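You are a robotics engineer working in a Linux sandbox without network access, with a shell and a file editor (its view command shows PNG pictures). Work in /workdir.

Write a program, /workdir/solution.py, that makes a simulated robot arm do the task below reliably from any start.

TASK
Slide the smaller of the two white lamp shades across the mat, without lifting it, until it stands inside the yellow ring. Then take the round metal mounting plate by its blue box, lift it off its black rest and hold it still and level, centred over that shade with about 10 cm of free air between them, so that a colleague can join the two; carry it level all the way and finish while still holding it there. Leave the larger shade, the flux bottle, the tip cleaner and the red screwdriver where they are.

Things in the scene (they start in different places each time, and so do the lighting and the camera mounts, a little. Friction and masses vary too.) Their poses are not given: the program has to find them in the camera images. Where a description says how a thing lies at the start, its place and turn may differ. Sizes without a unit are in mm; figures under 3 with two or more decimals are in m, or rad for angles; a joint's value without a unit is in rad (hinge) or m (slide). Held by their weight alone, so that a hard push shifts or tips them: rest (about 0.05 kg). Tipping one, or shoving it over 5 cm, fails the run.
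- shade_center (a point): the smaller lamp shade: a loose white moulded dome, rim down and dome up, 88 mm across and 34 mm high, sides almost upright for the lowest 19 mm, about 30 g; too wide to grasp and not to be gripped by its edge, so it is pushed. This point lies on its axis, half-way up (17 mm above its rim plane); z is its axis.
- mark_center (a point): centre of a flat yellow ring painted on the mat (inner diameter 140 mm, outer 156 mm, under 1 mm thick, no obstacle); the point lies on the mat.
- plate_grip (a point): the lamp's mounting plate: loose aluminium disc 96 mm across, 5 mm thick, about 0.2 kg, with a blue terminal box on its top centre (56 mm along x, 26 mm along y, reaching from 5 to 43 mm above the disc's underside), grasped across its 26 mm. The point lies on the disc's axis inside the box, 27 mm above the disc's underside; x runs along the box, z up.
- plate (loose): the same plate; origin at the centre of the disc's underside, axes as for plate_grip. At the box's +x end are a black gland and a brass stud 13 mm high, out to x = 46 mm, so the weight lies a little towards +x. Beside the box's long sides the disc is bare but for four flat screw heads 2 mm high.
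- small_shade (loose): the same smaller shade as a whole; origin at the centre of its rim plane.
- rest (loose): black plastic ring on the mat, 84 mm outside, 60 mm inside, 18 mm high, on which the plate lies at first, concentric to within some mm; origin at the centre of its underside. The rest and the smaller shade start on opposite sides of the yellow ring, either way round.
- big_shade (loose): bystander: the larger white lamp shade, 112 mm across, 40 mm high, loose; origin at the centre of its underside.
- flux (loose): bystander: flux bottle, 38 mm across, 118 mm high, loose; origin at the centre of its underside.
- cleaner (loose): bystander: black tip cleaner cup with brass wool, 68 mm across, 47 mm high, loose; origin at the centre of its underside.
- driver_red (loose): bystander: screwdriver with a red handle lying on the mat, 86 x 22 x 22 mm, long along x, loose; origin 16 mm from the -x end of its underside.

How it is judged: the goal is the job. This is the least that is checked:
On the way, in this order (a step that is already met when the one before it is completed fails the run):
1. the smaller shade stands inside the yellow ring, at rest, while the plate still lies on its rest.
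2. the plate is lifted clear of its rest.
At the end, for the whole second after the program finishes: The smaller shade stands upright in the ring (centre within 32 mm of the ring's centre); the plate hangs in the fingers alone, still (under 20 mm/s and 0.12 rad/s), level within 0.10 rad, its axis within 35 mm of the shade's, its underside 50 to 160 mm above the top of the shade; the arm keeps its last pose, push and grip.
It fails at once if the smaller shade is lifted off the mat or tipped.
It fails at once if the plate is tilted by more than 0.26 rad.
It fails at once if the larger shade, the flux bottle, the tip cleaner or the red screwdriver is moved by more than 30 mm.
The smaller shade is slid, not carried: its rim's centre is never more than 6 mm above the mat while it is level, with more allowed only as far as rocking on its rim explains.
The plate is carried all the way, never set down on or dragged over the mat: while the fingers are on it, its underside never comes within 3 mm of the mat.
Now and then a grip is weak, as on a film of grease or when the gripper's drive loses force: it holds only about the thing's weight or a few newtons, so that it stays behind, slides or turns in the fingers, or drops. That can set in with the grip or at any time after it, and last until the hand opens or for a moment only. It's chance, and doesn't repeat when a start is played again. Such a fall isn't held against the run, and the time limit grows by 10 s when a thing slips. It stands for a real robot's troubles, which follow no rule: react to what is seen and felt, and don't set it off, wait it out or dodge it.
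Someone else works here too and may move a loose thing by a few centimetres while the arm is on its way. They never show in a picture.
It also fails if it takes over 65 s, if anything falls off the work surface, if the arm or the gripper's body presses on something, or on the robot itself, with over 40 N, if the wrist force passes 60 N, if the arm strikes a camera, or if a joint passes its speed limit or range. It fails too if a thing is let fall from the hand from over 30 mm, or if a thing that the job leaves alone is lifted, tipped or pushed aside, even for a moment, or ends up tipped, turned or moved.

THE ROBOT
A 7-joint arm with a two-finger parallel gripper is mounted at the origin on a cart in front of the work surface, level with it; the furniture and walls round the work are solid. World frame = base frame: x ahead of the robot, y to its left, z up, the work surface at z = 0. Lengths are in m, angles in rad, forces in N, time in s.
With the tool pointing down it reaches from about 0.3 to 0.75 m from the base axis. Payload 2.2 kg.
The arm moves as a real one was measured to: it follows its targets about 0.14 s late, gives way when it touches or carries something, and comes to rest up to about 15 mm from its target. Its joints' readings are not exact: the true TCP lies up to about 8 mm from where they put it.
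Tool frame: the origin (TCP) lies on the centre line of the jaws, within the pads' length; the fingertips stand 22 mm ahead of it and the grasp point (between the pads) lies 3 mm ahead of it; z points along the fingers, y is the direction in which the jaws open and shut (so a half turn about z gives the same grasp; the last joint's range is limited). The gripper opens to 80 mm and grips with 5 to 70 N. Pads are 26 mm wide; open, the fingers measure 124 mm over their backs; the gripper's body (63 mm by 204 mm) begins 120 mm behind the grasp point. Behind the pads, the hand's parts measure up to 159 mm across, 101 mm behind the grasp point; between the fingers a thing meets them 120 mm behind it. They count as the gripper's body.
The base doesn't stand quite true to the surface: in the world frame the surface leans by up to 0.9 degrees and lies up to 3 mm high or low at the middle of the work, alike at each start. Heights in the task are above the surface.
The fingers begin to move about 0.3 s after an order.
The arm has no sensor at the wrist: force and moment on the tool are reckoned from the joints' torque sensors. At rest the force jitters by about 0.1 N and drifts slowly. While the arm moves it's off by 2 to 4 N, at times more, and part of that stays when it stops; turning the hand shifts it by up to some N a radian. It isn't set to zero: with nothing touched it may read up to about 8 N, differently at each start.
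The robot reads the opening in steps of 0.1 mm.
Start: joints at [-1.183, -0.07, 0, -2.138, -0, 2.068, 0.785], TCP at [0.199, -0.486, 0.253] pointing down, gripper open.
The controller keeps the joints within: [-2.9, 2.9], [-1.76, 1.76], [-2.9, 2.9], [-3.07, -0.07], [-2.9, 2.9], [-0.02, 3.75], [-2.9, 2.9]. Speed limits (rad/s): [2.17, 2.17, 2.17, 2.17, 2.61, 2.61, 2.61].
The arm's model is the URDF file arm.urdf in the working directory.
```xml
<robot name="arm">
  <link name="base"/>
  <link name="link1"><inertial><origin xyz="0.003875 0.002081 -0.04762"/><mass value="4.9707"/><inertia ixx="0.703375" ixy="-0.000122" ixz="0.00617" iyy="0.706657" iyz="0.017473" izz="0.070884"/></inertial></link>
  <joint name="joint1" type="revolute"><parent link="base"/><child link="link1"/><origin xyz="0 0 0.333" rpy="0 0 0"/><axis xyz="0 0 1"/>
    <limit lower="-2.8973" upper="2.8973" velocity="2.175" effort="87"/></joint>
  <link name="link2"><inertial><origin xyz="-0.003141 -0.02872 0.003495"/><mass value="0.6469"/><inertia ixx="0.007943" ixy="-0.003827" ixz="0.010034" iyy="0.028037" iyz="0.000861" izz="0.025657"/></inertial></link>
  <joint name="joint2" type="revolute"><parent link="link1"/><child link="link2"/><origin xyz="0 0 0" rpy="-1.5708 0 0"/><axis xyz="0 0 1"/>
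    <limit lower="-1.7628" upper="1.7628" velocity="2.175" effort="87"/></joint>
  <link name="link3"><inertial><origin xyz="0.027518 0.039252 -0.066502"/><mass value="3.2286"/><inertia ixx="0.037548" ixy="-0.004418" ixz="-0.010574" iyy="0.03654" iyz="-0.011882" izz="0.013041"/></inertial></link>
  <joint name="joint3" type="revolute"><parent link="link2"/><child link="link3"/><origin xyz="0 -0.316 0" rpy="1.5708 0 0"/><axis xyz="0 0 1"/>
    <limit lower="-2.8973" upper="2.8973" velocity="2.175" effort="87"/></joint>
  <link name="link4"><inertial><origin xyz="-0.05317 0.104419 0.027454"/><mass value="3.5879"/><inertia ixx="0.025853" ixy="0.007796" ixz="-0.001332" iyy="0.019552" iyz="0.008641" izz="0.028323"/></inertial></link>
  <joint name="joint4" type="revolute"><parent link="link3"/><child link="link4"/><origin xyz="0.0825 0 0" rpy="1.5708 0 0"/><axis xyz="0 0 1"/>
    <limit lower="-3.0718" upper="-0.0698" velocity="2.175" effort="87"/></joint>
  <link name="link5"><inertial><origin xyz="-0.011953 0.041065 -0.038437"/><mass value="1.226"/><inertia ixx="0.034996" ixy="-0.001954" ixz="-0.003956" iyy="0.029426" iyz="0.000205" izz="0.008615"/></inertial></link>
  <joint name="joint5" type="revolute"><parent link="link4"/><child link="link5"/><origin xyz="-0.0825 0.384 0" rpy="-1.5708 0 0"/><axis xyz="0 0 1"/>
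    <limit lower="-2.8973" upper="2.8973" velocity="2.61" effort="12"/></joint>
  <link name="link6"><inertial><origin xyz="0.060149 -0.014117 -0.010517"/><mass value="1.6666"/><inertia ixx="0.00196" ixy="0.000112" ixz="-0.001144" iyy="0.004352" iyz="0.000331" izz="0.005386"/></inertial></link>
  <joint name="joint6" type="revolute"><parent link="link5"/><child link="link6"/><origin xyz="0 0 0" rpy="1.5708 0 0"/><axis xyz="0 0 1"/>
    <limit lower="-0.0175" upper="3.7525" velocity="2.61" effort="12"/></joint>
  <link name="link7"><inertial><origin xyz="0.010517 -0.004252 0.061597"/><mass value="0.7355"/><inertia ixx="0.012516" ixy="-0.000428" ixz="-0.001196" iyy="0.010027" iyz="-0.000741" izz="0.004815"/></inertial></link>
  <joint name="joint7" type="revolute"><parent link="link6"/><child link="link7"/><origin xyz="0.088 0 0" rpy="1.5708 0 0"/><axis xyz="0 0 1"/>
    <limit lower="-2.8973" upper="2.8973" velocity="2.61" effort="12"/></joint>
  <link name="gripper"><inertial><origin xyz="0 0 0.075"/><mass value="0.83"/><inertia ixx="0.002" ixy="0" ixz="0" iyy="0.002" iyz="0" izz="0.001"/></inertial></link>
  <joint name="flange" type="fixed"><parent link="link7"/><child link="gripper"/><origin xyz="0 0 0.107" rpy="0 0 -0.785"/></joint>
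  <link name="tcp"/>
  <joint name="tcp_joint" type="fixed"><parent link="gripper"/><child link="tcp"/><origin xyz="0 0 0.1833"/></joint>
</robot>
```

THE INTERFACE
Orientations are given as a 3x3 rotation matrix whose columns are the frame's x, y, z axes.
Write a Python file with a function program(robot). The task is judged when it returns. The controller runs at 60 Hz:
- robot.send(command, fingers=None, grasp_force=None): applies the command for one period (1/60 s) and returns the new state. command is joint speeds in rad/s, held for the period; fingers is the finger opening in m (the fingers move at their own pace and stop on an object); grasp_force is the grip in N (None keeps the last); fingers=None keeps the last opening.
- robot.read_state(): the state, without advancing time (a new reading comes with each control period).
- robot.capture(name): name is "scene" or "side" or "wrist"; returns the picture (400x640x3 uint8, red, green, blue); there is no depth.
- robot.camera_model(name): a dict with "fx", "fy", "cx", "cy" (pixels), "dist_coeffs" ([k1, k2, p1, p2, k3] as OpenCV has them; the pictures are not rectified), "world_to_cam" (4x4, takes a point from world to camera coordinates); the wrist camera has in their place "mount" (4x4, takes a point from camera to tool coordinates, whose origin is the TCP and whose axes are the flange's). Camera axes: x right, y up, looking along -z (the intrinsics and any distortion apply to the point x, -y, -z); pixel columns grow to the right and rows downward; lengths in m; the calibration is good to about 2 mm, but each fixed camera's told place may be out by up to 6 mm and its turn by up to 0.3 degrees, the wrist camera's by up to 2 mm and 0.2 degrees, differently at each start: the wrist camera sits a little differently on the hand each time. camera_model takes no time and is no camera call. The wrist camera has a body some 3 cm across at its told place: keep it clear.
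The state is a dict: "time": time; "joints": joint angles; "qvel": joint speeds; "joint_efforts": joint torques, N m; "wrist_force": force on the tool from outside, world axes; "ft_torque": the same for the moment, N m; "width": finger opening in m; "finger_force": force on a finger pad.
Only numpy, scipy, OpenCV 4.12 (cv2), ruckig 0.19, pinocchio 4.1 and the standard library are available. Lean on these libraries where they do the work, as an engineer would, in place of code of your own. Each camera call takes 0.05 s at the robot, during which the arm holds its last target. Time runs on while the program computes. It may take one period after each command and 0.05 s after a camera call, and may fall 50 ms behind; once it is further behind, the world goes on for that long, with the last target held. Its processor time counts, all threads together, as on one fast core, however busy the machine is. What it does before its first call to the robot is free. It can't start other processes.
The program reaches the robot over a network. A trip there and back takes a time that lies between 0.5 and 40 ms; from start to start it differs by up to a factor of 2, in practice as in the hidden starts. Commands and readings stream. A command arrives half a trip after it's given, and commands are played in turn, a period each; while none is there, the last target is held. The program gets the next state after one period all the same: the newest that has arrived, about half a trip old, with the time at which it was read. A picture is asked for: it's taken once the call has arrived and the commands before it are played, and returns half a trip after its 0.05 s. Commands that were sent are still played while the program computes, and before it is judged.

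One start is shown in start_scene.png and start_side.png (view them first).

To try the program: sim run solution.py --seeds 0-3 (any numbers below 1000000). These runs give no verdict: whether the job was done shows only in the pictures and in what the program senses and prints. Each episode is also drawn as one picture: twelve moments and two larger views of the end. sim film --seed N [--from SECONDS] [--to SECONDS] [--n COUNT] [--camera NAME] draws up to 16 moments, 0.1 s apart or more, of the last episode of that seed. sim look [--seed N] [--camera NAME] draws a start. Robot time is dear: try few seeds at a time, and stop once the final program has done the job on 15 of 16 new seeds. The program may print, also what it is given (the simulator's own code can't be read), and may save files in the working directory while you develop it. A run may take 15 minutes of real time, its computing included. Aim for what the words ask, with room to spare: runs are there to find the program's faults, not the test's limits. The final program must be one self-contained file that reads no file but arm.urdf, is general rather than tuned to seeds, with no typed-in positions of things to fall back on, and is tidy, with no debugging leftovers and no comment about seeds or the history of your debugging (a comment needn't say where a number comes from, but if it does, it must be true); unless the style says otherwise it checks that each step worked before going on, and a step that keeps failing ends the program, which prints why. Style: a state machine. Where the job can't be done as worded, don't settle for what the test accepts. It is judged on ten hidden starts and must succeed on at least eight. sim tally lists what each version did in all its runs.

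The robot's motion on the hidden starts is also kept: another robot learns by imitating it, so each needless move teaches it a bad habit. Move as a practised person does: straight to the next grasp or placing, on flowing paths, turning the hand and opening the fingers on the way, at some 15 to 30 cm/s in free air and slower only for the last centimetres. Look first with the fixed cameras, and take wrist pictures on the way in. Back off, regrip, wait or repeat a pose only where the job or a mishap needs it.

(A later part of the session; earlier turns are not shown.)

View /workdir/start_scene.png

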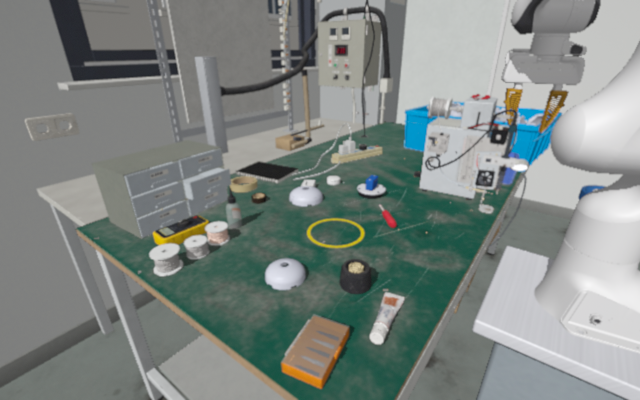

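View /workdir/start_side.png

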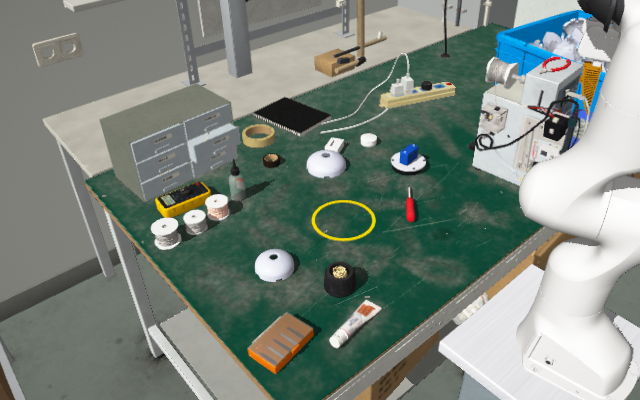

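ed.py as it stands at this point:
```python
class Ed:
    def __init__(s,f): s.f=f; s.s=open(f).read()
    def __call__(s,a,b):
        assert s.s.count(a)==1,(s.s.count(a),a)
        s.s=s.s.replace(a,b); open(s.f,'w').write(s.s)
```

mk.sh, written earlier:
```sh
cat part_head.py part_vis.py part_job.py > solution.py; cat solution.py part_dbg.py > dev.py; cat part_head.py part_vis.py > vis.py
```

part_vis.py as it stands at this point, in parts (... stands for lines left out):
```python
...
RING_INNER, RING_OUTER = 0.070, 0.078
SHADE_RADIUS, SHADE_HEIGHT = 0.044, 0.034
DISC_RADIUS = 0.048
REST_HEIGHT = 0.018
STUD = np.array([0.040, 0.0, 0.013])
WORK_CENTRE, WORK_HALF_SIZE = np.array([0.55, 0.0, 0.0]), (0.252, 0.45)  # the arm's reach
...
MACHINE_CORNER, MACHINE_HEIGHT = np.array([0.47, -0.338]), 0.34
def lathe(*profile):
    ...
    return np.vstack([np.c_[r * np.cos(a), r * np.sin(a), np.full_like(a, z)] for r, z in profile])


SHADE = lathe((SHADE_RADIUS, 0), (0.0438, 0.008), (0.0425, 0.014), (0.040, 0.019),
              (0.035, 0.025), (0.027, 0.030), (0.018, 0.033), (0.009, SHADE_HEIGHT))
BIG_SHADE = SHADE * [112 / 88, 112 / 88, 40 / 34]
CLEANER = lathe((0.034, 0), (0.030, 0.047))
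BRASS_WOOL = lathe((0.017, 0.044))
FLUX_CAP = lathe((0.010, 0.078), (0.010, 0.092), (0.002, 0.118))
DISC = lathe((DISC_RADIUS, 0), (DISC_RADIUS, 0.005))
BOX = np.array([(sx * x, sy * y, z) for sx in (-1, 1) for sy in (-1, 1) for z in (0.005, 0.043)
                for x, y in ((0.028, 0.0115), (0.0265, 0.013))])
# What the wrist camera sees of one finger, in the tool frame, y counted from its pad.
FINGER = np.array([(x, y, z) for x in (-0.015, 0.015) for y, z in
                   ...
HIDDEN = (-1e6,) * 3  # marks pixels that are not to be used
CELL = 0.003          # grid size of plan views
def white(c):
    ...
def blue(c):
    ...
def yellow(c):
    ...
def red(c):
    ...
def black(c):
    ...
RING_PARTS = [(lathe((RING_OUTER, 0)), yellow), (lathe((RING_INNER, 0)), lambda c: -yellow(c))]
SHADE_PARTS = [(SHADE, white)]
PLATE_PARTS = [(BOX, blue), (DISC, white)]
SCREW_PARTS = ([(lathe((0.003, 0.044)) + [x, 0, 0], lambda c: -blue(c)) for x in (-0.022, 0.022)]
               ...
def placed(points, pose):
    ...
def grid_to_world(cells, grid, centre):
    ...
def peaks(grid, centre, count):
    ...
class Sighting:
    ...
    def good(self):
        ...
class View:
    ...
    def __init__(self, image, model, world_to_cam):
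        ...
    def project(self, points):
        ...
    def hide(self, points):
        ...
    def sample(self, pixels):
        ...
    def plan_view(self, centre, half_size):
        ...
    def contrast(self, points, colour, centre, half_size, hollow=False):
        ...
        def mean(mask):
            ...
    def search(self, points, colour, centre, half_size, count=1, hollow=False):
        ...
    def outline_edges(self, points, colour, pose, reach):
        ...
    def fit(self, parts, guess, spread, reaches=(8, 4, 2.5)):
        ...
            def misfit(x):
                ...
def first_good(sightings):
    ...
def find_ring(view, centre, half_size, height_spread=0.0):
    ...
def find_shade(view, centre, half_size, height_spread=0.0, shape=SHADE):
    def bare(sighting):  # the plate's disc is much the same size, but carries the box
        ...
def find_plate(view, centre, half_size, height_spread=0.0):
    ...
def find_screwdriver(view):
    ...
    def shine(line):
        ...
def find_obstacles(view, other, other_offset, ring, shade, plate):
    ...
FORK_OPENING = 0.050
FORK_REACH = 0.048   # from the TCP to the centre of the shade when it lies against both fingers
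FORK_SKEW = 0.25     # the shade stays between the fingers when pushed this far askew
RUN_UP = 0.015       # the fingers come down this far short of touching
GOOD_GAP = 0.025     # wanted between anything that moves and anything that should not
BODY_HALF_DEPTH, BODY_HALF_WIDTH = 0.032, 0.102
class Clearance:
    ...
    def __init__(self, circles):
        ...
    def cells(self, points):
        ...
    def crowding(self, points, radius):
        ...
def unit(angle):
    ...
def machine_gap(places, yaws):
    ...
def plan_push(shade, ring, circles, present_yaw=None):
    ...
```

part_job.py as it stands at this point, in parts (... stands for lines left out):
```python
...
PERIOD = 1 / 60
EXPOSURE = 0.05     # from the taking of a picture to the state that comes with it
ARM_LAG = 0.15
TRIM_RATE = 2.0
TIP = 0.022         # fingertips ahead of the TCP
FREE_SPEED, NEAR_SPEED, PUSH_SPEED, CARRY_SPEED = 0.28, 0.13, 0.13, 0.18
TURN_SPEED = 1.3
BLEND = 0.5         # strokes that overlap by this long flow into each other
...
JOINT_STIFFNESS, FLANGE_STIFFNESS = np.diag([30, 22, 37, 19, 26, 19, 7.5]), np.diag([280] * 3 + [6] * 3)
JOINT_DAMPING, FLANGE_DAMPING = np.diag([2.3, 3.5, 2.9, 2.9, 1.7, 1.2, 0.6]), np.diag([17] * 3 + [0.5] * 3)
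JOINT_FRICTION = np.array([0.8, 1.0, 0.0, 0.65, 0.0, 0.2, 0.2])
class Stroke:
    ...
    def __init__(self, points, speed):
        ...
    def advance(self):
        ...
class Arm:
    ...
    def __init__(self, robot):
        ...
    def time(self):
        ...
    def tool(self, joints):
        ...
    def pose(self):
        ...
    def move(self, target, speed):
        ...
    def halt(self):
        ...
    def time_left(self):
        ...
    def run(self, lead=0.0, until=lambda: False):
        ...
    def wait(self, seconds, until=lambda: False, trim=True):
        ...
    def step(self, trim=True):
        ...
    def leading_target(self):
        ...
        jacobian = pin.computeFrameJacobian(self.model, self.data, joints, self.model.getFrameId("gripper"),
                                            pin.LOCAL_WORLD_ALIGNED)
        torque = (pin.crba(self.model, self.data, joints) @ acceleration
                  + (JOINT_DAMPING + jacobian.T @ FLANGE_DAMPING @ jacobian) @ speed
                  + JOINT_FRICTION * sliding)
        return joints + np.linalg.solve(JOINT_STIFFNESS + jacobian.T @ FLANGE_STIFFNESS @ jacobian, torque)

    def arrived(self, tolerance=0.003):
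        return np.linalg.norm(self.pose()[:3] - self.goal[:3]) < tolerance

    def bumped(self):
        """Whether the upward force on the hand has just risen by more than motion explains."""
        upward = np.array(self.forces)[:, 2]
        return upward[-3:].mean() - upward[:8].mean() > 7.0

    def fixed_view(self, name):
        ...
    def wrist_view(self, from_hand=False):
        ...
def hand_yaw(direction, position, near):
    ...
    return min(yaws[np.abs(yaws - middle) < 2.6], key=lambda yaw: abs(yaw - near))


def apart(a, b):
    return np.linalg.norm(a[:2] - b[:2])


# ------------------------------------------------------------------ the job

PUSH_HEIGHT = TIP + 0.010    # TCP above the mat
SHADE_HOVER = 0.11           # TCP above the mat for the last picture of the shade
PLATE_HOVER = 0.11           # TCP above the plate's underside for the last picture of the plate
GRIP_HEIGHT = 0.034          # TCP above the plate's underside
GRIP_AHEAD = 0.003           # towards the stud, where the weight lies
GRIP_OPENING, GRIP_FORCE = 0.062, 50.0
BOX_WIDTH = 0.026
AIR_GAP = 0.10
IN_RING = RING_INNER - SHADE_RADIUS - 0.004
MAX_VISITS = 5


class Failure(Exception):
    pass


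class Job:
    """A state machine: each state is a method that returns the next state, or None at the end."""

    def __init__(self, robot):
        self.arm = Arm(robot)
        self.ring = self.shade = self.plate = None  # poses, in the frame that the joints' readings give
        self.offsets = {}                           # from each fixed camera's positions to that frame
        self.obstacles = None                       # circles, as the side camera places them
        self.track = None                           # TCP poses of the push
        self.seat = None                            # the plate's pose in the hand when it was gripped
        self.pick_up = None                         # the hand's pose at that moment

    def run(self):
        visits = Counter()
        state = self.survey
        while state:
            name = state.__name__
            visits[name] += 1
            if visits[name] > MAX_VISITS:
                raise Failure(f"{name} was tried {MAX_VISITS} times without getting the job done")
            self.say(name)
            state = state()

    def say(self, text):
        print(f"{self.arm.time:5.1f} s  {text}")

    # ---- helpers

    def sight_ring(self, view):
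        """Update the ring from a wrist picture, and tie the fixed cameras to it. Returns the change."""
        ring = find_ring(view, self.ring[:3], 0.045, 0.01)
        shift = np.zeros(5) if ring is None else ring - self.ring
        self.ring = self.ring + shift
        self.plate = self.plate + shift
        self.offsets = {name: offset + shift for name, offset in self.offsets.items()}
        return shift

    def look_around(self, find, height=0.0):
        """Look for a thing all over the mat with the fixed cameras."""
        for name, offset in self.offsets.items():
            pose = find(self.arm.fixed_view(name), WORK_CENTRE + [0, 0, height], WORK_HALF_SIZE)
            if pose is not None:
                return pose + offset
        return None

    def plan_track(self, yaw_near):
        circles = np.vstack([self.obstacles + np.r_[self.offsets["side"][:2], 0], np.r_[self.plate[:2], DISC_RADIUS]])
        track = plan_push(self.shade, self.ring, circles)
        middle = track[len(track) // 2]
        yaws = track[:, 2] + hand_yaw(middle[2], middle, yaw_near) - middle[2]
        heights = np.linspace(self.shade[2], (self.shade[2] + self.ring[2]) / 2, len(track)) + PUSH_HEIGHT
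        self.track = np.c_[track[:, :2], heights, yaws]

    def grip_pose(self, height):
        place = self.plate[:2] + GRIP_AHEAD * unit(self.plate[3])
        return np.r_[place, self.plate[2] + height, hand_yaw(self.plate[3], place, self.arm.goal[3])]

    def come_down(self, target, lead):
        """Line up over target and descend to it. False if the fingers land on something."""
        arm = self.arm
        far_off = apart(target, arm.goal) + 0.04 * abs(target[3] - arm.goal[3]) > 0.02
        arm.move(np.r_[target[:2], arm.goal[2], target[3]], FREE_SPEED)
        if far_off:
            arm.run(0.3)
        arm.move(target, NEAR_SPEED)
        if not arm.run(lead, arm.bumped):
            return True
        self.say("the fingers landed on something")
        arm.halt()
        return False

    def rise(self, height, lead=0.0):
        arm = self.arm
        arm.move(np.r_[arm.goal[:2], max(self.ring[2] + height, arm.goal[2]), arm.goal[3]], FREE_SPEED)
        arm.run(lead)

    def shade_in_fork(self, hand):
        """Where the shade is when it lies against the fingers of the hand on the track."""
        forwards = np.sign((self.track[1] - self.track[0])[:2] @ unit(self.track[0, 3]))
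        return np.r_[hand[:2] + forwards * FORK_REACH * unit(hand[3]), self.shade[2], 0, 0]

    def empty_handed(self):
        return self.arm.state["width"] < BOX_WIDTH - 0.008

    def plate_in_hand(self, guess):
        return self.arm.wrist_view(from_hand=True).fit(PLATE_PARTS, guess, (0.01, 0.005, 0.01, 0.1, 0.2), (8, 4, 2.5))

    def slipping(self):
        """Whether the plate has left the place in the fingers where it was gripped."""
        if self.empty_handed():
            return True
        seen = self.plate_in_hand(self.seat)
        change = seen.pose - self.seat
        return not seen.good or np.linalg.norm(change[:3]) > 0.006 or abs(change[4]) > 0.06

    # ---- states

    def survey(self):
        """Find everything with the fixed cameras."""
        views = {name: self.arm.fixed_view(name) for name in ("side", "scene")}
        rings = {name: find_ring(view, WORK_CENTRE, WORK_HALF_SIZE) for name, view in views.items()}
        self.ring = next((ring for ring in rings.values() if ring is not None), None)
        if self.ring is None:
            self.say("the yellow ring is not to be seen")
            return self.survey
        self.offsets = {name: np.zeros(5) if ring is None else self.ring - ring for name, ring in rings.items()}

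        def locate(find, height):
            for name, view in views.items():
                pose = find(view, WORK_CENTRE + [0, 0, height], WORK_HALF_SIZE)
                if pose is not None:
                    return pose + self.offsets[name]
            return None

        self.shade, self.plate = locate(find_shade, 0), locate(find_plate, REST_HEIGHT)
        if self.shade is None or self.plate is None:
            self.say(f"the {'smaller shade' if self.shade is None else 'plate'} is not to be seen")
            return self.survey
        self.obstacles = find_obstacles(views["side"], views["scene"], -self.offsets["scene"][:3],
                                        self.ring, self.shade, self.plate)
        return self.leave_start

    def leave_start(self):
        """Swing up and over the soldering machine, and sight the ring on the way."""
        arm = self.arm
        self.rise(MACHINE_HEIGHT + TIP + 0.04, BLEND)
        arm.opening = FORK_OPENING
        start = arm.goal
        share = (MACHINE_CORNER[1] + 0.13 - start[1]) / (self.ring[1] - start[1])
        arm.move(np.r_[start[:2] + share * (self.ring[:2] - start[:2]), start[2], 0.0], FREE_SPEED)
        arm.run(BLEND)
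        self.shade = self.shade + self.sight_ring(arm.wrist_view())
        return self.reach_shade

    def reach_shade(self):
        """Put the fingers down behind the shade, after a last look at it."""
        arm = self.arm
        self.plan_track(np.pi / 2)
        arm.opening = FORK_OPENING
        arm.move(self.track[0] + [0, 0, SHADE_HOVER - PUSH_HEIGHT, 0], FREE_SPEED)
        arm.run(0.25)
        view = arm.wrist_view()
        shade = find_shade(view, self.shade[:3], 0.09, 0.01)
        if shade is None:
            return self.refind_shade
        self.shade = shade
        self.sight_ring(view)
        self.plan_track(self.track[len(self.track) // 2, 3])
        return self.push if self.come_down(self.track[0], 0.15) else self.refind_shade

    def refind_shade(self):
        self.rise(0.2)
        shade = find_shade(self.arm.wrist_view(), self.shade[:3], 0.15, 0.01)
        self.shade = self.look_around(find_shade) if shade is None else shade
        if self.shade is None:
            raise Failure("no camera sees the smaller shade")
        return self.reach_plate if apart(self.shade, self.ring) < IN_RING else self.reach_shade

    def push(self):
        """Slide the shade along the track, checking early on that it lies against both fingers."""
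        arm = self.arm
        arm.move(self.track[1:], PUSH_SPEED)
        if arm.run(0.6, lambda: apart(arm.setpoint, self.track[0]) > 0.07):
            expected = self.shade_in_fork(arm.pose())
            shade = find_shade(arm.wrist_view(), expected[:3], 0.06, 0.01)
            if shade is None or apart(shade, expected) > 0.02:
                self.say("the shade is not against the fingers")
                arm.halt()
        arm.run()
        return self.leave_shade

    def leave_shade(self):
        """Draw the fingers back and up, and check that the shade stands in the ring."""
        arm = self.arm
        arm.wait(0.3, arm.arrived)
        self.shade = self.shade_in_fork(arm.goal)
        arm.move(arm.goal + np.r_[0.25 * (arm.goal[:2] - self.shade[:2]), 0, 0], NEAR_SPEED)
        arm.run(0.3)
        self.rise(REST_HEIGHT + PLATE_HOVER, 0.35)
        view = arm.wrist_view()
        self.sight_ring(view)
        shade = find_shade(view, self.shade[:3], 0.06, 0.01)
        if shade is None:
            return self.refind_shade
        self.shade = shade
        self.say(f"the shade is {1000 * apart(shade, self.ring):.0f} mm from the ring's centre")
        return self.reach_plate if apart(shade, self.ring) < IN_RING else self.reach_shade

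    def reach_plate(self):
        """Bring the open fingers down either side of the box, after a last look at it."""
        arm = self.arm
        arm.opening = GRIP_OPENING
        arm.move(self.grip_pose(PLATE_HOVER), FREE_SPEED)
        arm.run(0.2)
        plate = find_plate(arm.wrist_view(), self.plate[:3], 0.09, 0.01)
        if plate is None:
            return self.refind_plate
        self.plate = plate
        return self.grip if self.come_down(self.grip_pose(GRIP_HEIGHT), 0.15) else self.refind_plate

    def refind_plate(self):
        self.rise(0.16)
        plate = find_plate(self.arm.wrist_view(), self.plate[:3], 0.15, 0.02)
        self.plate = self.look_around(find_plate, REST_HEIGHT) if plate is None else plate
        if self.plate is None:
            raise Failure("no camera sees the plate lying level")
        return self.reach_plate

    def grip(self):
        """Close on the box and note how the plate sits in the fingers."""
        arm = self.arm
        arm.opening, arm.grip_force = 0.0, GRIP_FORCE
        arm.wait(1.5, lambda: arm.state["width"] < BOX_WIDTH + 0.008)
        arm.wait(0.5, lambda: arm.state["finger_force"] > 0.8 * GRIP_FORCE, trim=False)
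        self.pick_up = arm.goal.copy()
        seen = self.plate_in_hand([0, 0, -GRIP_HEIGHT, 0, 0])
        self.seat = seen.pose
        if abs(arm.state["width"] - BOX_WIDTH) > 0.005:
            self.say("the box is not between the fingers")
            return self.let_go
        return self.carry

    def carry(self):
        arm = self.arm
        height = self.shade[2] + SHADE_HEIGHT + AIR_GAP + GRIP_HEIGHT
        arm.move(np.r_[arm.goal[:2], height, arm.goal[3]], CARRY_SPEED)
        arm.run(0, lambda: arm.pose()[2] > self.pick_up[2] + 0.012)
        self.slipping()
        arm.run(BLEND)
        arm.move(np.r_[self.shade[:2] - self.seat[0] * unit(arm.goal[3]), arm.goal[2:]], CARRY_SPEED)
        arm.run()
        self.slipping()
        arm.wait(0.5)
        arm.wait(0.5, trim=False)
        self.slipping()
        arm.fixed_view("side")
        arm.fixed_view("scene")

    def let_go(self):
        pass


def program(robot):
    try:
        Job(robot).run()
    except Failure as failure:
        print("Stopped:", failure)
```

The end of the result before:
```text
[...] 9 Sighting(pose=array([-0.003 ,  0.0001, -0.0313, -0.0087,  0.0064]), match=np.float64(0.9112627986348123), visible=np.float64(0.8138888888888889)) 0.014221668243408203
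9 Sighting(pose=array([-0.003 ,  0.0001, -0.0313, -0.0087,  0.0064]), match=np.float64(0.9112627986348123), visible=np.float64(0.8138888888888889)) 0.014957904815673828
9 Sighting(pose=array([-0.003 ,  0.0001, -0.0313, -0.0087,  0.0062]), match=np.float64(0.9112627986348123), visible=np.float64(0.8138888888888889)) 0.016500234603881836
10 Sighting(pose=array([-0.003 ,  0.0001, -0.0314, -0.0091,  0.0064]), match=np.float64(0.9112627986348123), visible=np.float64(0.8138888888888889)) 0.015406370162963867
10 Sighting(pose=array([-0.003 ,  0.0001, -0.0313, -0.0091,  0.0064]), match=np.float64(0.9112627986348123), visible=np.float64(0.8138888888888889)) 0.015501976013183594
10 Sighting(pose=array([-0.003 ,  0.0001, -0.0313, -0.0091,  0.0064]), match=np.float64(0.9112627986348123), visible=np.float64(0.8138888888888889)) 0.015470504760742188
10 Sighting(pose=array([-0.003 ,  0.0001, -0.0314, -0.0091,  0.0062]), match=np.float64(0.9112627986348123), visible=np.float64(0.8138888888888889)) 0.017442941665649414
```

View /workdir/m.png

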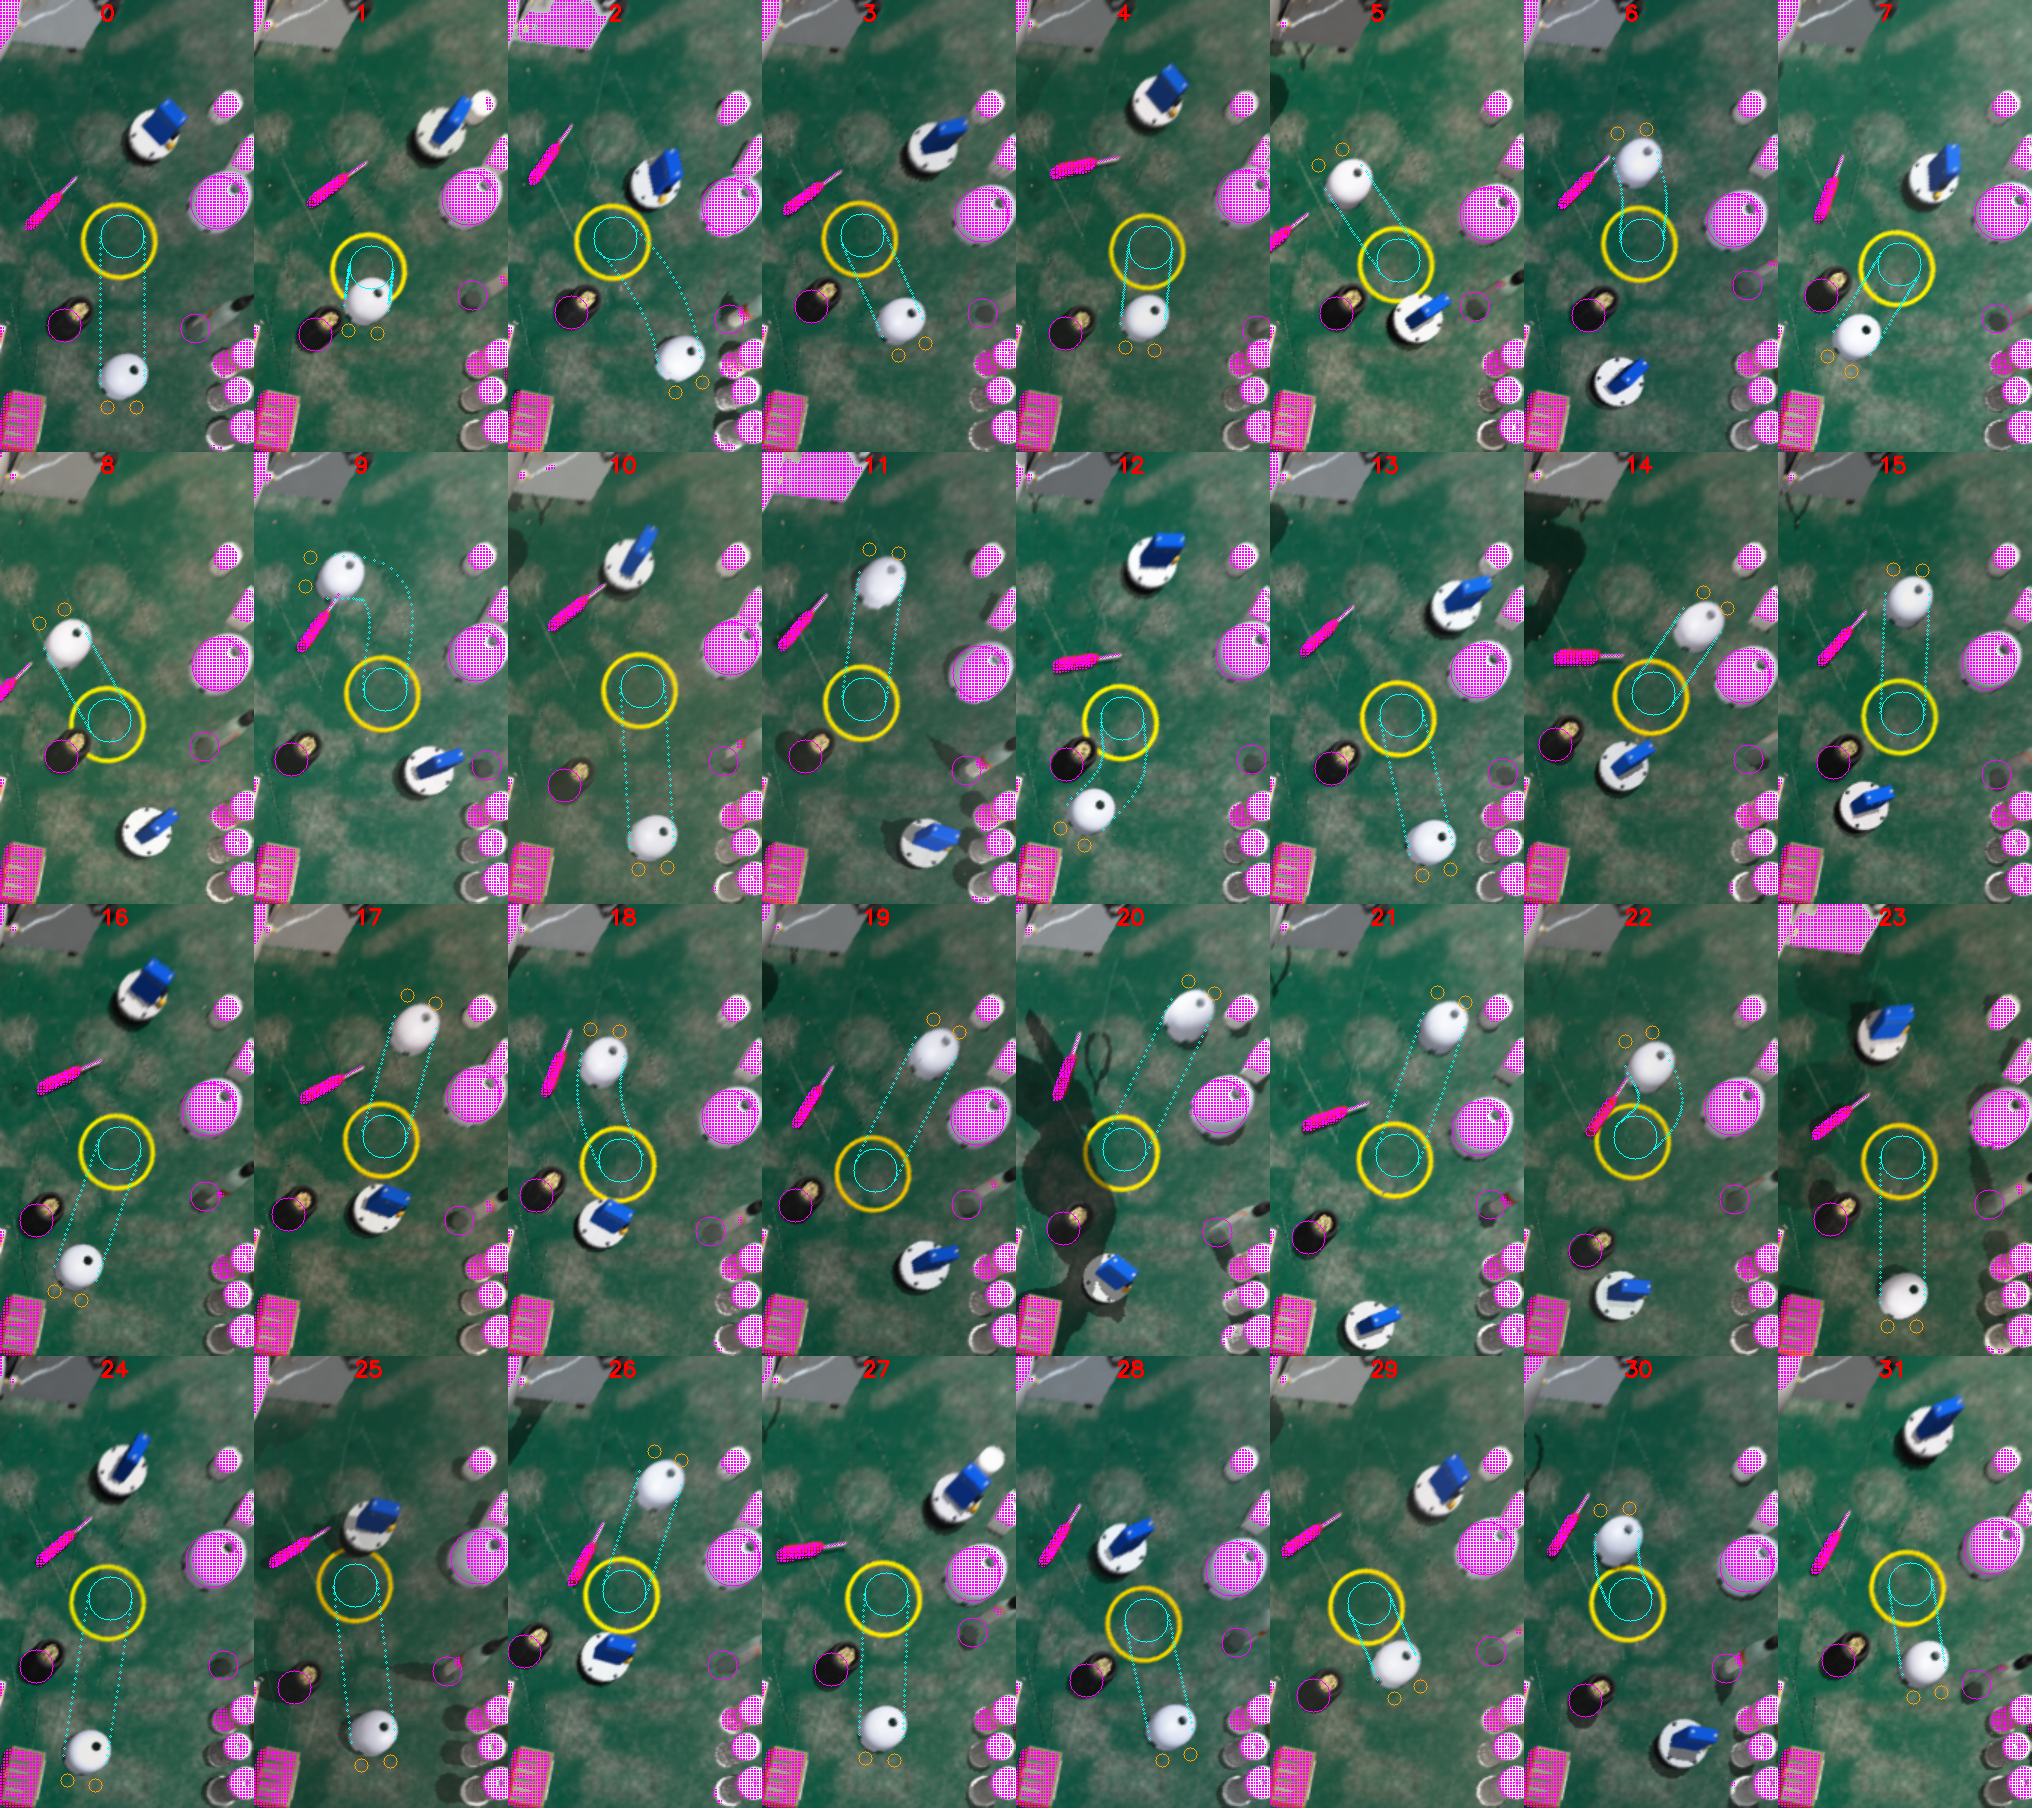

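```bash
cd /workdir; python3 - <<'E'
from ed import Ed
rep=Ed('part_vis.py')
rep("lathe((0.017, 0.044))","lathe((0.017, 0.036))")
rep=Ed('part_job.py');s=rep.s
rep(s[s.index("# ------------------------------------------------------------------ the job"):],'''# ------------------------------------------------------------------ the job

PUSH_HEIGHT = TIP + 0.010    # TCP above the mat
SHADE_HOVER = 0.095          # TCP above the mat for the last picture of the shade
PLATE_HOVER = 0.10           # TCP above the plate's underside for the last picture of the plate
GRIP_HEIGHT = 0.033          # TCP above the plate's underside
GRIP_AHEAD = 0.003           # towards the stud, where the weight lies
GRIP_OPENING, GRIP_FORCE = 0.062, 50.0
BOX_WIDTH = 0.026
AIR_GAP = 0.10
IN_RING = RING_INNER - SHADE_RADIUS - 0.004
MAX_SLIDE, MAX_TILT = 0.005, 0.05   # of the plate in the fingers
MAX_VISITS = 5


class Failure(Exception):
    pass


class Job:
    """A state machine: each state is a method that returns the next state, or None at the end.

    survey > leave_start > reach_shade > push > leave_shade > reach_plate > grip > lift > carry > hold
    After a mishap: refind_shade, refind_plate, put_back, let_go.
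    """

    def __init__(self, robot):
        self.arm = Arm(robot)
        self.ring = self.shade = self.plate = None  # poses, in the frame that the joints' readings give
        self.offsets = {}                           # from each fixed camera's positions to that frame
        self.obstacles = None                       # circles, as the side camera places them
        self.track = None                           # TCP poses of the push
        self.on_rest = None                         # the plate's pose on its rest
        self.gripped = self.held = None             # its pose in the hand: at the grip, and as last seen

    def run(self):
        visits = Counter()
        state = self.survey
        while state:
            name = state.__name__
            visits[name] += 1
            if visits[name] > MAX_VISITS:
                raise Failure(f"{name} was tried {MAX_VISITS} times without getting the job done")
            self.say(name)
            state = state()

    def say(self, text):
        print(f"{self.arm.time:5.1f} s  {text}")

    # ---- looking and feeling

    def shift_map(self, shift):
        """Correct all that was placed by the fixed cameras."""
        self.ring = self.ring + shift
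        self.plate = self.plate + shift
        self.offsets = {name: offset + shift for name, offset in self.offsets.items()}

    def sight_ring(self, view):
        """Correct the map if a wrist picture shows the ring. Returns the change."""
        ring = find_ring(view, self.ring[:3], 0.045, 0.01)
        shift = np.zeros(5) if ring is None else ring - self.ring
        self.shift_map(shift)
        return shift

    def look_around(self, find, height=0.0, views=None):
        """Look for a thing all over the mat with the fixed cameras."""
        for name, offset in self.offsets.items():
            view = views[name] if views else self.arm.fixed_view(name)
            pose = find(view, WORK_CENTRE + [0, 0, height], WORK_HALF_SIZE)
            if pose is not None:
                return pose + offset
        return None

    def shade_has_moved(self):
        """Glance at the shade with the side camera, and note its new place if it has one."""
        offset = self.offsets["side"]
        seen = find_shade(self.arm.fixed_view("side"), np.r_[(self.shade - offset)[:2], 0], 0.09)
        if seen is None or apart(seen + offset, self.shade) < 0.012:
            return False
        self.say("the shade has been moved")
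        self.shade = seen + offset
        return True

    def shade_in_ring(self):
        return apart(self.shade, self.ring) < IN_RING

    def plate_in_hand(self, guess):
        """The plate's pose relative to the hand, or None if it is not seen there."""
        view = self.arm.wrist_view(from_hand=True)
        return first_good(view.fit(PLATE_PARTS + SCREW_PARTS, guess - np.array([0, 0, drop, 0, 0]),
                                   (0.01, 0.005, 0.01, 0.1, 0.2), (10, 5, 2.5)) for drop in (0, 0.018))

    def empty_handed(self):
        return self.arm.state["width"] < BOX_WIDTH - 0.008

    def grip_feels_wrong(self):
        return self.empty_handed() or self.arm.state["finger_force"] < 0.3 * GRIP_FORCE

    def slipped(self):
        """Whether the grip has gone weak or the plate has slid or turned in it."""
        seen = None if self.grip_feels_wrong() else self.plate_in_hand(self.held)
        if seen is None:
            self.say("the grip has given way")
            return True
        self.held = seen
        slide = np.linalg.norm((seen - self.gripped)[:3])
        if slide < MAX_SLIDE and abs(seen[4]) < MAX_TILT:
            return False
        self.say(f"the plate has slid {1000 * slide:.0f} mm and is tilted {abs(seen[4]):.2f} rad")
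        return True

    # ---- poses and moves

    def plan_track(self, present_yaw=None):
        circles = np.vstack([self.obstacles + np.r_[self.offsets["side"][:2], 0], np.r_[self.plate[:2], DISC_RADIUS]])
        track = plan_push(self.shade, self.ring, circles, present_yaw)
        first_yaw = hand_yaw(track[0, 2], track[0], np.pi / 2 if present_yaw is None else present_yaw)
        heights = np.linspace(self.shade[2], (self.shade[2] + self.ring[2]) / 2, len(track)) + PUSH_HEIGHT
        self.track = np.c_[track[:, :2], heights, track[:, 2] - track[0, 2] + first_yaw]

    def shade_in_fork(self, hand):
        """Where the shade is when it lies against the fingers of the hand on the track."""
        forwards = np.sign((self.track[1] - self.track[0])[:2] @ unit(self.track[0, 3]))
        return np.r_[hand[:2] + forwards * FORK_REACH * unit(hand[3]), self.shade[2], 0, 0]

    def grip_pose(self, height):
        place = self.plate[:2] + GRIP_AHEAD * unit(self.plate[3])
        return np.r_[place, self.plate[2] + height, hand_yaw(self.plate[3], place, self.arm.goal[3])]

    def holding_pose(self, position):
        """The hand's pose that brings the centre of the held plate's underside to position."""
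        yaw = self.arm.goal[3]
        return np.r_[placed(-self.held[:3], np.r_[position, yaw, 0]), yaw]

    def final_pose(self):
        return self.holding_pose(self.shade[:3] + [0, 0, SHADE_HEIGHT + AIR_GAP])

    def rise(self, height, lead=0.0):
        arm = self.arm
        arm.move(np.r_[arm.goal[:2], max(self.ring[2] + height, arm.goal[2]), arm.goal[3]], FREE_SPEED)
        arm.run(lead)

    def come_down(self, target, lead):
        """Line up over target and descend to it. False if the hand meets something."""
        arm = self.arm
        far_off = apart(target, arm.goal) + 0.04 * abs(target[3] - arm.goal[3]) > 0.02
        arm.move(np.r_[target[:2], arm.goal[2], target[3]], FREE_SPEED)
        if far_off:
            arm.run(0.4)
        arm.move(target, NEAR_SPEED)
        if not arm.run(lead, arm.bumped):
            return True
        self.say("the hand met something on its way down")
        arm.halt()
        return False

    # ---- states

    def survey(self):
        """Find everything with the fixed cameras."""
        views = {name: self.arm.fixed_view(name) for name in ("side", "scene")}
        rings = {name: find_ring(view, WORK_CENTRE, WORK_HALF_SIZE) for name, view in views.items()}
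        self.ring = next((ring for ring in rings.values() if ring is not None), None)
        self.offsets = {name: np.zeros(5) if ring is None else self.ring - ring for name, ring in rings.items()}
        self.shade = self.look_around(find_shade, 0.0, views)
        self.plate = self.look_around(find_plate, REST_HEIGHT, views)
        for name, pose in (("yellow ring", self.ring), ("smaller shade", self.shade), ("plate", self.plate)):
            if pose is None:
                self.say(f"the {name} is not to be seen")
                return self.survey
        self.obstacles = find_obstacles(views["side"], views["scene"], -self.offsets["scene"][:3],
                                        self.ring, self.shade, self.plate)
        return self.leave_start

    def leave_start(self):
        """Swing up and over the soldering machine, and sight the ring on the way."""
        arm = self.arm
        self.rise(MACHINE_HEIGHT + TIP + 0.04, BLEND)
        arm.opening = FORK_OPENING
        start = arm.goal
        share = (MACHINE_CORNER[1] + BODY_HALF_WIDTH + 0.03 - start[1]) / (self.ring[1] - start[1])
        arm.move(np.r_[start[:2] + share * (self.ring[:2] - start[:2]), start[2], 0.0], FREE_SPEED)
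        arm.run(BLEND)
        self.shade = self.shade + self.sight_ring(arm.wrist_view())
        return self.reach_shade

    def reach_shade(self):
        """Put the fingers down behind the shade, after a last look at it."""
        arm = self.arm
        self.plan_track()
        arm.opening = FORK_OPENING
        arm.move(self.track[0] + [0, 0, SHADE_HOVER - PUSH_HEIGHT, 0], FREE_SPEED)
        arm.run(0.22)
        view = arm.wrist_view()
        shade = find_shade(view, self.shade[:3], 0.09, 0.01)
        if shade is None:
            return self.refind_shade
        if apart(shade, self.shade) < 0.014:  # so little is the cameras' error: the shade has not moved
            self.shift_map(shade - self.shade)
        self.shade = shade
        self.sight_ring(view)
        self.plan_track(arm.goal[3])
        return self.push if self.come_down(self.track[0], 0.25) else self.refind_shade

    def refind_shade(self):
        self.rise(0.2)
        shade = find_shade(self.arm.wrist_view(), self.shade[:3], 0.15, 0.01)
        self.shade = self.look_around(find_shade) if shade is None else shade
        if self.shade is None:
            raise Failure("no camera sees the smaller shade")
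        return self.reach_plate if self.shade_in_ring() else self.reach_shade

    def push(self):
        """Slide the shade along the track, checking early on that it lies against both fingers."""
        arm = self.arm
        arm.move(self.track[1:], PUSH_SPEED)
        if arm.run(0.6, lambda: apart(arm.setpoint, self.track[0]) > 0.07):
            expected = self.shade_in_fork(arm.pose())
            view = arm.wrist_view()
            shade = find_shade(view, expected[:3], 0.06, 0.01)
            if shade is None or apart(shade, expected) > 0.02:
                self.say("the shade is not against the fingers")
                arm.halt()
            else:
                arm.move(arm.goal + np.r_[self.sight_ring(view)[:2], 0, 0], NEAR_SPEED)
        arm.run()
        return self.leave_shade

    def leave_shade(self):
        """Draw the fingers back and up, and check that the shade stands in the ring."""
        arm = self.arm
        self.shade = self.shade_in_fork(arm.goal)
        arm.move(arm.goal + np.r_[0.2 * (arm.goal[:2] - self.shade[:2]), 0, 0], NEAR_SPEED)
        arm.run(0.35)
        self.rise(REST_HEIGHT + PLATE_HOVER, 0.35)
        view = arm.wrist_view()
        self.sight_ring(view)
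        shade = find_shade(view, self.shade[:3], 0.06, 0.01)
        if shade is None:
            return self.refind_shade
        self.shade = shade
        self.say(f"the shade is {1000 * apart(shade, self.ring):.0f} mm from the ring's centre")
        return self.reach_plate if self.shade_in_ring() else self.reach_shade

    def reach_plate(self):
        """Bring the open fingers down either side of the box, after a last look at it."""
        arm = self.arm
        arm.opening = GRIP_OPENING
        arm.move(self.grip_pose(PLATE_HOVER), FREE_SPEED)
        arm.run(0.22)
        plate = find_plate(arm.wrist_view(), self.plate[:3], 0.09, 0.01)
        if plate is None:
            return self.refind_plate
        self.plate = plate
        return self.grip if self.come_down(self.grip_pose(GRIP_HEIGHT), 0.25) else self.refind_plate

    def refind_plate(self):
        self.rise(0.16)
        plate = find_plate(self.arm.wrist_view(), self.plate[:3], 0.15, 0.02)
        self.plate = self.look_around(find_plate, REST_HEIGHT / 2) if plate is None else plate
        if self.plate is None:
            raise Failure("no camera sees the plate lying level")
        return self.reach_plate

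    def grip(self):
        """Close on the box and note how the plate sits in the fingers."""
        arm = self.arm
        arm.opening, arm.grip_force = 0.0, GRIP_FORCE
        arm.run()
        if self.on_rest is None or self.plate[2] > self.on_rest[2] - 0.005:
            self.on_rest = self.plate
        if self.shade_has_moved() and not self.shade_in_ring():
            return self.let_go
        arm.wait(1.0, lambda: arm.state["width"] < BOX_WIDTH + 0.008)
        arm.wait(0.4, lambda: arm.state["finger_force"] > 0.8 * GRIP_FORCE, trim=False)
        self.gripped = self.held = self.plate_in_hand(np.array([0, 0, -GRIP_HEIGHT, 0, 0]))
        if self.held is None or self.grip_feels_wrong() or arm.state["width"] > BOX_WIDTH + 0.004:
            self.say("the fingers have no firm hold of the box")
            return self.let_go
        return self.lift

    def lift(self):
        """Lift the plate straight up, looking whether it comes along."""
        arm = self.arm
        clear_of_rest = arm.goal[2] + 0.012
        arm.move(np.r_[arm.goal[:2], self.final_pose()[2:]], CARRY_SPEED)
        for until in (lambda: arm.pose()[2] > clear_of_rest or self.grip_feels_wrong(), self.grip_feels_wrong):
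            arm.run(BLEND, until)
            if self.slipped():
                return self.put_back
        return self.carry

    def carry(self):
        """Carry the plate level to its place over the shade, with a look at the grip half-way."""
        arm = self.arm
        arm.move(self.final_pose(), CARRY_SPEED)
        arm.run(arm.time_left() / 2, self.grip_feels_wrong)
        if self.slipped() or arm.run(0.0, self.grip_feels_wrong):
            return self.put_back
        return self.hold

    def hold(self):
        """Come to rest, and check that the plate hangs still and level over the shade."""
        arm = self.arm
        arm.wait(0.25, self.grip_feels_wrong)
        if self.slipped():
            return self.put_back
        if self.shade_has_moved():
            return self.carry if self.shade_in_ring() else self.put_back
        before = self.held
        arm.wait(0.15, self.grip_feels_wrong, trim=False)
        arm.wait(1.0, arm.still, trim=False)
        if self.slipped():
            return self.put_back
        creep = self.held - before
        if np.linalg.norm(creep[:3]) > 0.0006 or abs(creep[4]) > 0.006:
            self.say("the plate is creeping in the fingers")
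            return self.put_back
        error = arm.pose()[:3] - self.final_pose()[:3]
        if np.linalg.norm(error) > 0.012:
            return self.carry
        self.say(f"done: the plate hangs {1000 * (AIR_GAP + error[2]):.0f} mm above the shade, "
                 f"{1000 * np.linalg.norm(error[:2]):.0f} mm off its axis, tilted {abs(self.held[4]):.3f} rad")
        return None

    def put_back(self):
        """Lower the plate onto its rest, allowing for how it now hangs."""
        arm = self.arm
        arm.halt()
        over_rest = self.holding_pose(self.on_rest[:3])
        if apart(over_rest, arm.goal) > 0.02 and not self.empty_handed():
            arm.move(np.r_[over_rest[:2], min(arm.goal[2], over_rest[2] + 0.06), over_rest[3]], CARRY_SPEED)
            arm.run(0.3, self.empty_handed)
        seen = None if self.empty_handed() else self.plate_in_hand(self.held)
        self.held = self.held if seen is None else seen
        low_edge = 0.7 * DISC_RADIUS * abs(self.held[4])
        arm.move(self.holding_pose(self.on_rest[:3] + [0, 0, low_edge]), NEAR_SPEED)
        if arm.run(0.0, lambda: arm.bumped() or self.empty_handed()):
            arm.halt()
        return self.let_go

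    def let_go(self):
        """Open the hand and see where the plate lies."""
        arm = self.arm
        arm.opening = GRIP_OPENING
        if not arm.wait(2.0, lambda: arm.state["width"] > GRIP_OPENING - 0.003, trim=False):
            raise Failure("the hand does not open")
        if not self.shade_in_ring():
            return self.refind_shade
        plate = find_plate(arm.wrist_view(), np.r_[arm.goal[:2], self.plate[2]], 0.09, 0.02)
        if plate is None:
            return self.refind_plate
        self.plate = plate
        target = self.grip_pose(GRIP_HEIGHT)
        if apart(target, arm.goal) < 0.012 and abs(target[3] - arm.goal[3]) < 0.3:
            return self.grip if self.come_down(target, 0.25) else self.refind_plate
        self.rise(REST_HEIGHT + PLATE_HOVER, 0.2)
        return self.reach_plate


def program(robot):
    try:
        Job(robot).run()
    except Failure as failure:
        print("Stopped:", failure)
''')
rep('''    def arrived(self, tolerance=0.003):
        return np.linalg.norm(self.pose()[:3] - self.goal[:3]) < tolerance
''','''    def still(self):
        return np.abs(self.state["qvel"]).max() < 0.01
''')
E
sh mk.sh; sim run dev.py --seeds 9; sim run dev.py --seeds 1-3
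```

```text
seed 9: ran (16.29 s, 0.15 s of it while the program computed)
  peaks (forces smoothed over 0.04 s; joint_speed as a share of its limit): {'wrist_N': 3.33, 'joint_speed': 0.46}; upsets: ['small_shade was moved 22 mm at 3.3 s']
  printed:
      0.0 s  survey
             1 find_shade [ 0.4726 -0.193   0.      0.      0.    ] 
             1 find_plate [0.6392 0.1977 0.018  2.79   0.    ] 
      0.1 s  leave_start
             2 find_ring [ 0.5707  0.0033 -0.0006  0.      0.    ] [  6.6 -27.1  -0.6]
      2.1 s  reach_shade
             3 find_shade [ 0.4584 -0.2289 -0.0005  0.      0.    ] [-20.9  -8.7   0.1]
             3 find_ring None 
      4.9 s  push
             4 find_shade [ 0.4679 -0.1956  0.0021  0.      0.    ] [ 0.4 -0.2  2.6]
             4 find_ring None 
      8.2 s  leave_shade
             5 find_ring [0.5731 0.0103 0.0042 0.     0.    ] [2.3 7.  4.8]
             5 find_shade [0.5727 0.0045 0.0018 0.     0.    ] [2.  1.2 2.3]
      9.0 s  the shade is 6 mm from the ring's centre
      9.0 s  reach_plate
             6 find_plate [0.6501 0.181  0.0195 2.8826 0.    ] [ 2.   3.4 -2.8]
     11.0 s  grip
             7 find_shade [0.5638 0.0249 0.     0.     0.    ] [0.  0.3 0. ]
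             8 hand [-0.0029 -0.0009 -0.0341 -0.0264  0.0068] 
     11.8 s  lift
             9 hand [-0.003  -0.0009 -0.034  -0.0265  0.0072] 
             10 hand [-0.0029 -0.0009 -0.034  -0.0263  0.007 ] 
     12.7 s  carry
             11 hand [-0.003  -0.0009 -0.034  -0.0264  0.0071] 
     14.3 s  hold
             12 hand [-0.0029 -0.0009 -0.0338 -0.0263  0.0077] 
             13 find_shade [0.5637 0.025  0.     0.     0.    ] [-0.   0.3  0. ]
             14 hand [-0.0029 -0.0009 -0.0338 -0.0263  0.0078] 
     14.9 s  done: the plate hangs 99 mm above the shade, 1 mm off its axis, tilted 0.008 rad
    tag 420105
seed 9 drawn, picture: /workdir/pics/film_6_9.png
1 run
seed 1: ran (15.57 s, 0.16 s of it while the program computed)
  peaks (forces smoothed over 0.04 s; joint_speed as a share of its limit): {'wrist_N': 3.34, 'joint_speed': 0.33}
  printed:
      0.0 s  survey
             1 find_shade [0.5324 0.1394 0.     0.     0.    ] 
             1 find_plate [ 0.6697 -0.1911  0.018   2.1205  0.    ] 
      0.1 s  leave_start
             2 find_ring [ 0.5418  0.065  -0.0008  0.      0.    ] [ 1.1 -6.7 -0.8]
      2.1 s  reach_shade
             3 find_shade [0.5361 0.1384 0.0026 0.     0.    ] [2.5 5.6 3.5]
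             3 find_ring None 
      5.2 s  push
      6.4 s  leave_shade
             4 find_ring [0.5435 0.0701 0.0058 0.     0.    ] [-0.7 -0.5  3.1]
             4 find_shade [0.5439 0.0726 0.005  0.     0.    ] [-0.3  2.   2.4]
      7.2 s  the shade is 3 mm from the ring's centre
      7.2 s  reach_plate
             5 find_plate [ 0.6729 -0.2     0.0142  2.0669  0.    ] [ 0.3 -7.3 -9.6]
      9.7 s  grip
             6 find_shade [0.5413 0.0744 0.     0.     0.    ] [0.3 0.2 0. ]
             7 hand [ 0.0026  0.0013 -0.0297 -0.0001  0.0103] 
     10.5 s  lift
             8 hand [ 0.0026  0.0012 -0.0298  0.0012  0.0104] 
             9 hand [ 0.0026  0.0012 -0.0298  0.0008  0.0105] 
     11.4 s  carry
             10 hand [ 0.0026  0.0012 -0.0295  0.0004  0.0115] 
     13.6 s  hold
             11 hand [ 0.0027  0.0013 -0.0295 -0.0001  0.0109] 
             12 find_shade [0.5418 0.0742 0.     0.     0.    ] [ 0.7 -0.   0. ]
             13 hand [ 0.0027  0.0013 -0.0295 -0.0002  0.0105] 
     14.2 s  done: the plate hangs 99 mm above the shade, 2 mm off its axis, tilted 0.011 rad
    tag 408464
seed 2: ran (16.25 s, 0.17 s of it while the program computed)
  peaks (forces smoothed over 0.04 s; joint_speed as a share of its limit): {'wrist_N': 3.37, 'joint_speed': 0.41}; upsets: ['small_shade was moved 19 mm at 4.2 s']
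  printed:
      0.0 s  survey
             1 find_shade [0.6559 0.2653 0.     0.     0.    ] 
             1 find_plate [ 0.5965 -0.0768  0.018   1.4444  0.    ] 
      0.1 s  leave_start
             2 find_ring [ 0.5201  0.0061 -0.0025  0.      0.    ] [ -7.1 -19.1  -2.5]
      2.1 s  reach_shade
             3 find_shade [0.6716 0.2401 0.0015 0.     0.    ] [22.8 -6.1  4. ]
             3 find_ring None 
      5.8 s  push
             4 find_shade [0.665  0.2057 0.0026 0.     0.    ] [-0.1 -1.2  1.1]
             4 find_ring None 
      8.8 s  leave_shade
             5 find_ring [0.5241 0.0106 0.0043 0.     0.    ] [4.  4.6 6.8]
             5 find_shade [0.5197 0.0087 0.004  0.     0.    ] [-0.4  2.6  2.5]
      9.6 s  the shade is 5 mm from the ring's centre
      9.6 s  reach_plate
             6 find_plate [ 0.593  -0.0961  0.0156  1.3679  0.    ] [-0.5 -4.7 -6.7]
     11.4 s  grip
             7 find_shade [0.5233 0.0233 0.     0.     0.    ] [0.6 0.  0. ]
             8 hand [ 0.0019 -0.0004 -0.0314 -0.009   0.0092] 
     12.2 s  lift
             9 hand [ 0.0019 -0.0004 -0.0314 -0.0073  0.0099] 
             10 hand [ 0.0018 -0.0004 -0.0314 -0.007   0.0112] 
     13.0 s  carry
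             11 hand [ 0.0019 -0.0004 -0.0313 -0.0075  0.0094] 
     14.3 s  hold
             12 hand [ 0.002  -0.0004 -0.0312 -0.0076  0.0074] 
             13 find_shade [0.5234 0.0231 0.     0.     0.    ] [ 0.7 -0.1  0. ]
             14 hand [ 0.002  -0.0004 -0.0312 -0.0077  0.0072] 
     14.9 s  done: the plate hangs 98 mm above the shade, 1 mm off its axis, tilted 0.007 rad
    tag 442922
seed 3: ran (16.55 s, 0.17 s of it while the program computed)
  peaks (forces smoothed over 0.04 s; joint_speed as a share of its limit): {'wrist_N': 3.46, 'joint_speed': 0.39}; upsets: ['small_shade was moved 25 mm at 3.6 s']
  printed:
      0.0 s  survey
             1 find_shade [0.5874 0.1779 0.     0.     0.    ] 
             1 find_plate [ 0.6443 -0.1654  0.018   2.8601  0.    ] 
      0.1 s  leave_start
             2 find_ring [0.5066 0.0029 0.0008 0.     0.    ] [-5.7 -1.9  0.8]
      2.1 s  reach_shade
             3 find_shade [0.5744 0.1985 0.0041 0.     0.    ] [-7.3 22.5  3.3]
             3 find_ring [0.5113 0.0068 0.0055 0.     0.    ] [4.6 3.9 4.7]
      5.6 s  push
             4 find_shade [0.5641 0.1656 0.0042 0.     0.    ] [-0.1 -0.1  0.1]
             4 find_ring None 
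      7.9 s  leave_shade
             5 find_ring [0.5103 0.007  0.0064 0.     0.    ] [-0.9  0.2  0.9]
             5 find_shade [0.512  0.0111 0.0058 0.     0.    ] [0.8 4.3 1.7]
      8.7 s  the shade is 4 mm from the ring's centre
      8.7 s  reach_plate
             6 find_plate [ 0.6383 -0.1647  0.0183 -0.215   0.    ] [-4.  -1.4 -6.1]
     11.2 s  grip
             7 find_shade [0.5146 0.0092 0.     0.     0.    ] [0.6 0.2 0. ]
             8 hand [-0.0026 -0.0002 -0.033  -0.0048 -0.0015] 
     12.0 s  lift
             9 hand [-0.0025 -0.0002 -0.0331 -0.0046 -0.0022] 
             10 hand [-0.0025 -0.0002 -0.0331 -0.0046 -0.0025] 
     12.8 s  carry
             11 hand [-0.0025 -0.0002 -0.0331 -0.0047 -0.0024] 
     14.6 s  hold
             12 hand [-0.0024 -0.0002 -0.033  -0.0046 -0.0036] 
             13 find_shade [0.5145 0.0092 0.     0.     0.    ] [0.5 0.3 0. ]
             14 hand [-0.0024 -0.0002 -0.0329 -0.0046 -0.0039] 
     15.2 s  done: the plate hangs 99 mm above the shade, 2 mm off its axis, tilted 0.004 rad
    tag 410478
seed 1 drawn, picture: /workdir/pics/film_9_1.png
seed 2 drawn, picture: /workdir/pics/film_9_2.png
seed 3 drawn, picture: /workdir/pics/film_9_3.png
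3 run
```

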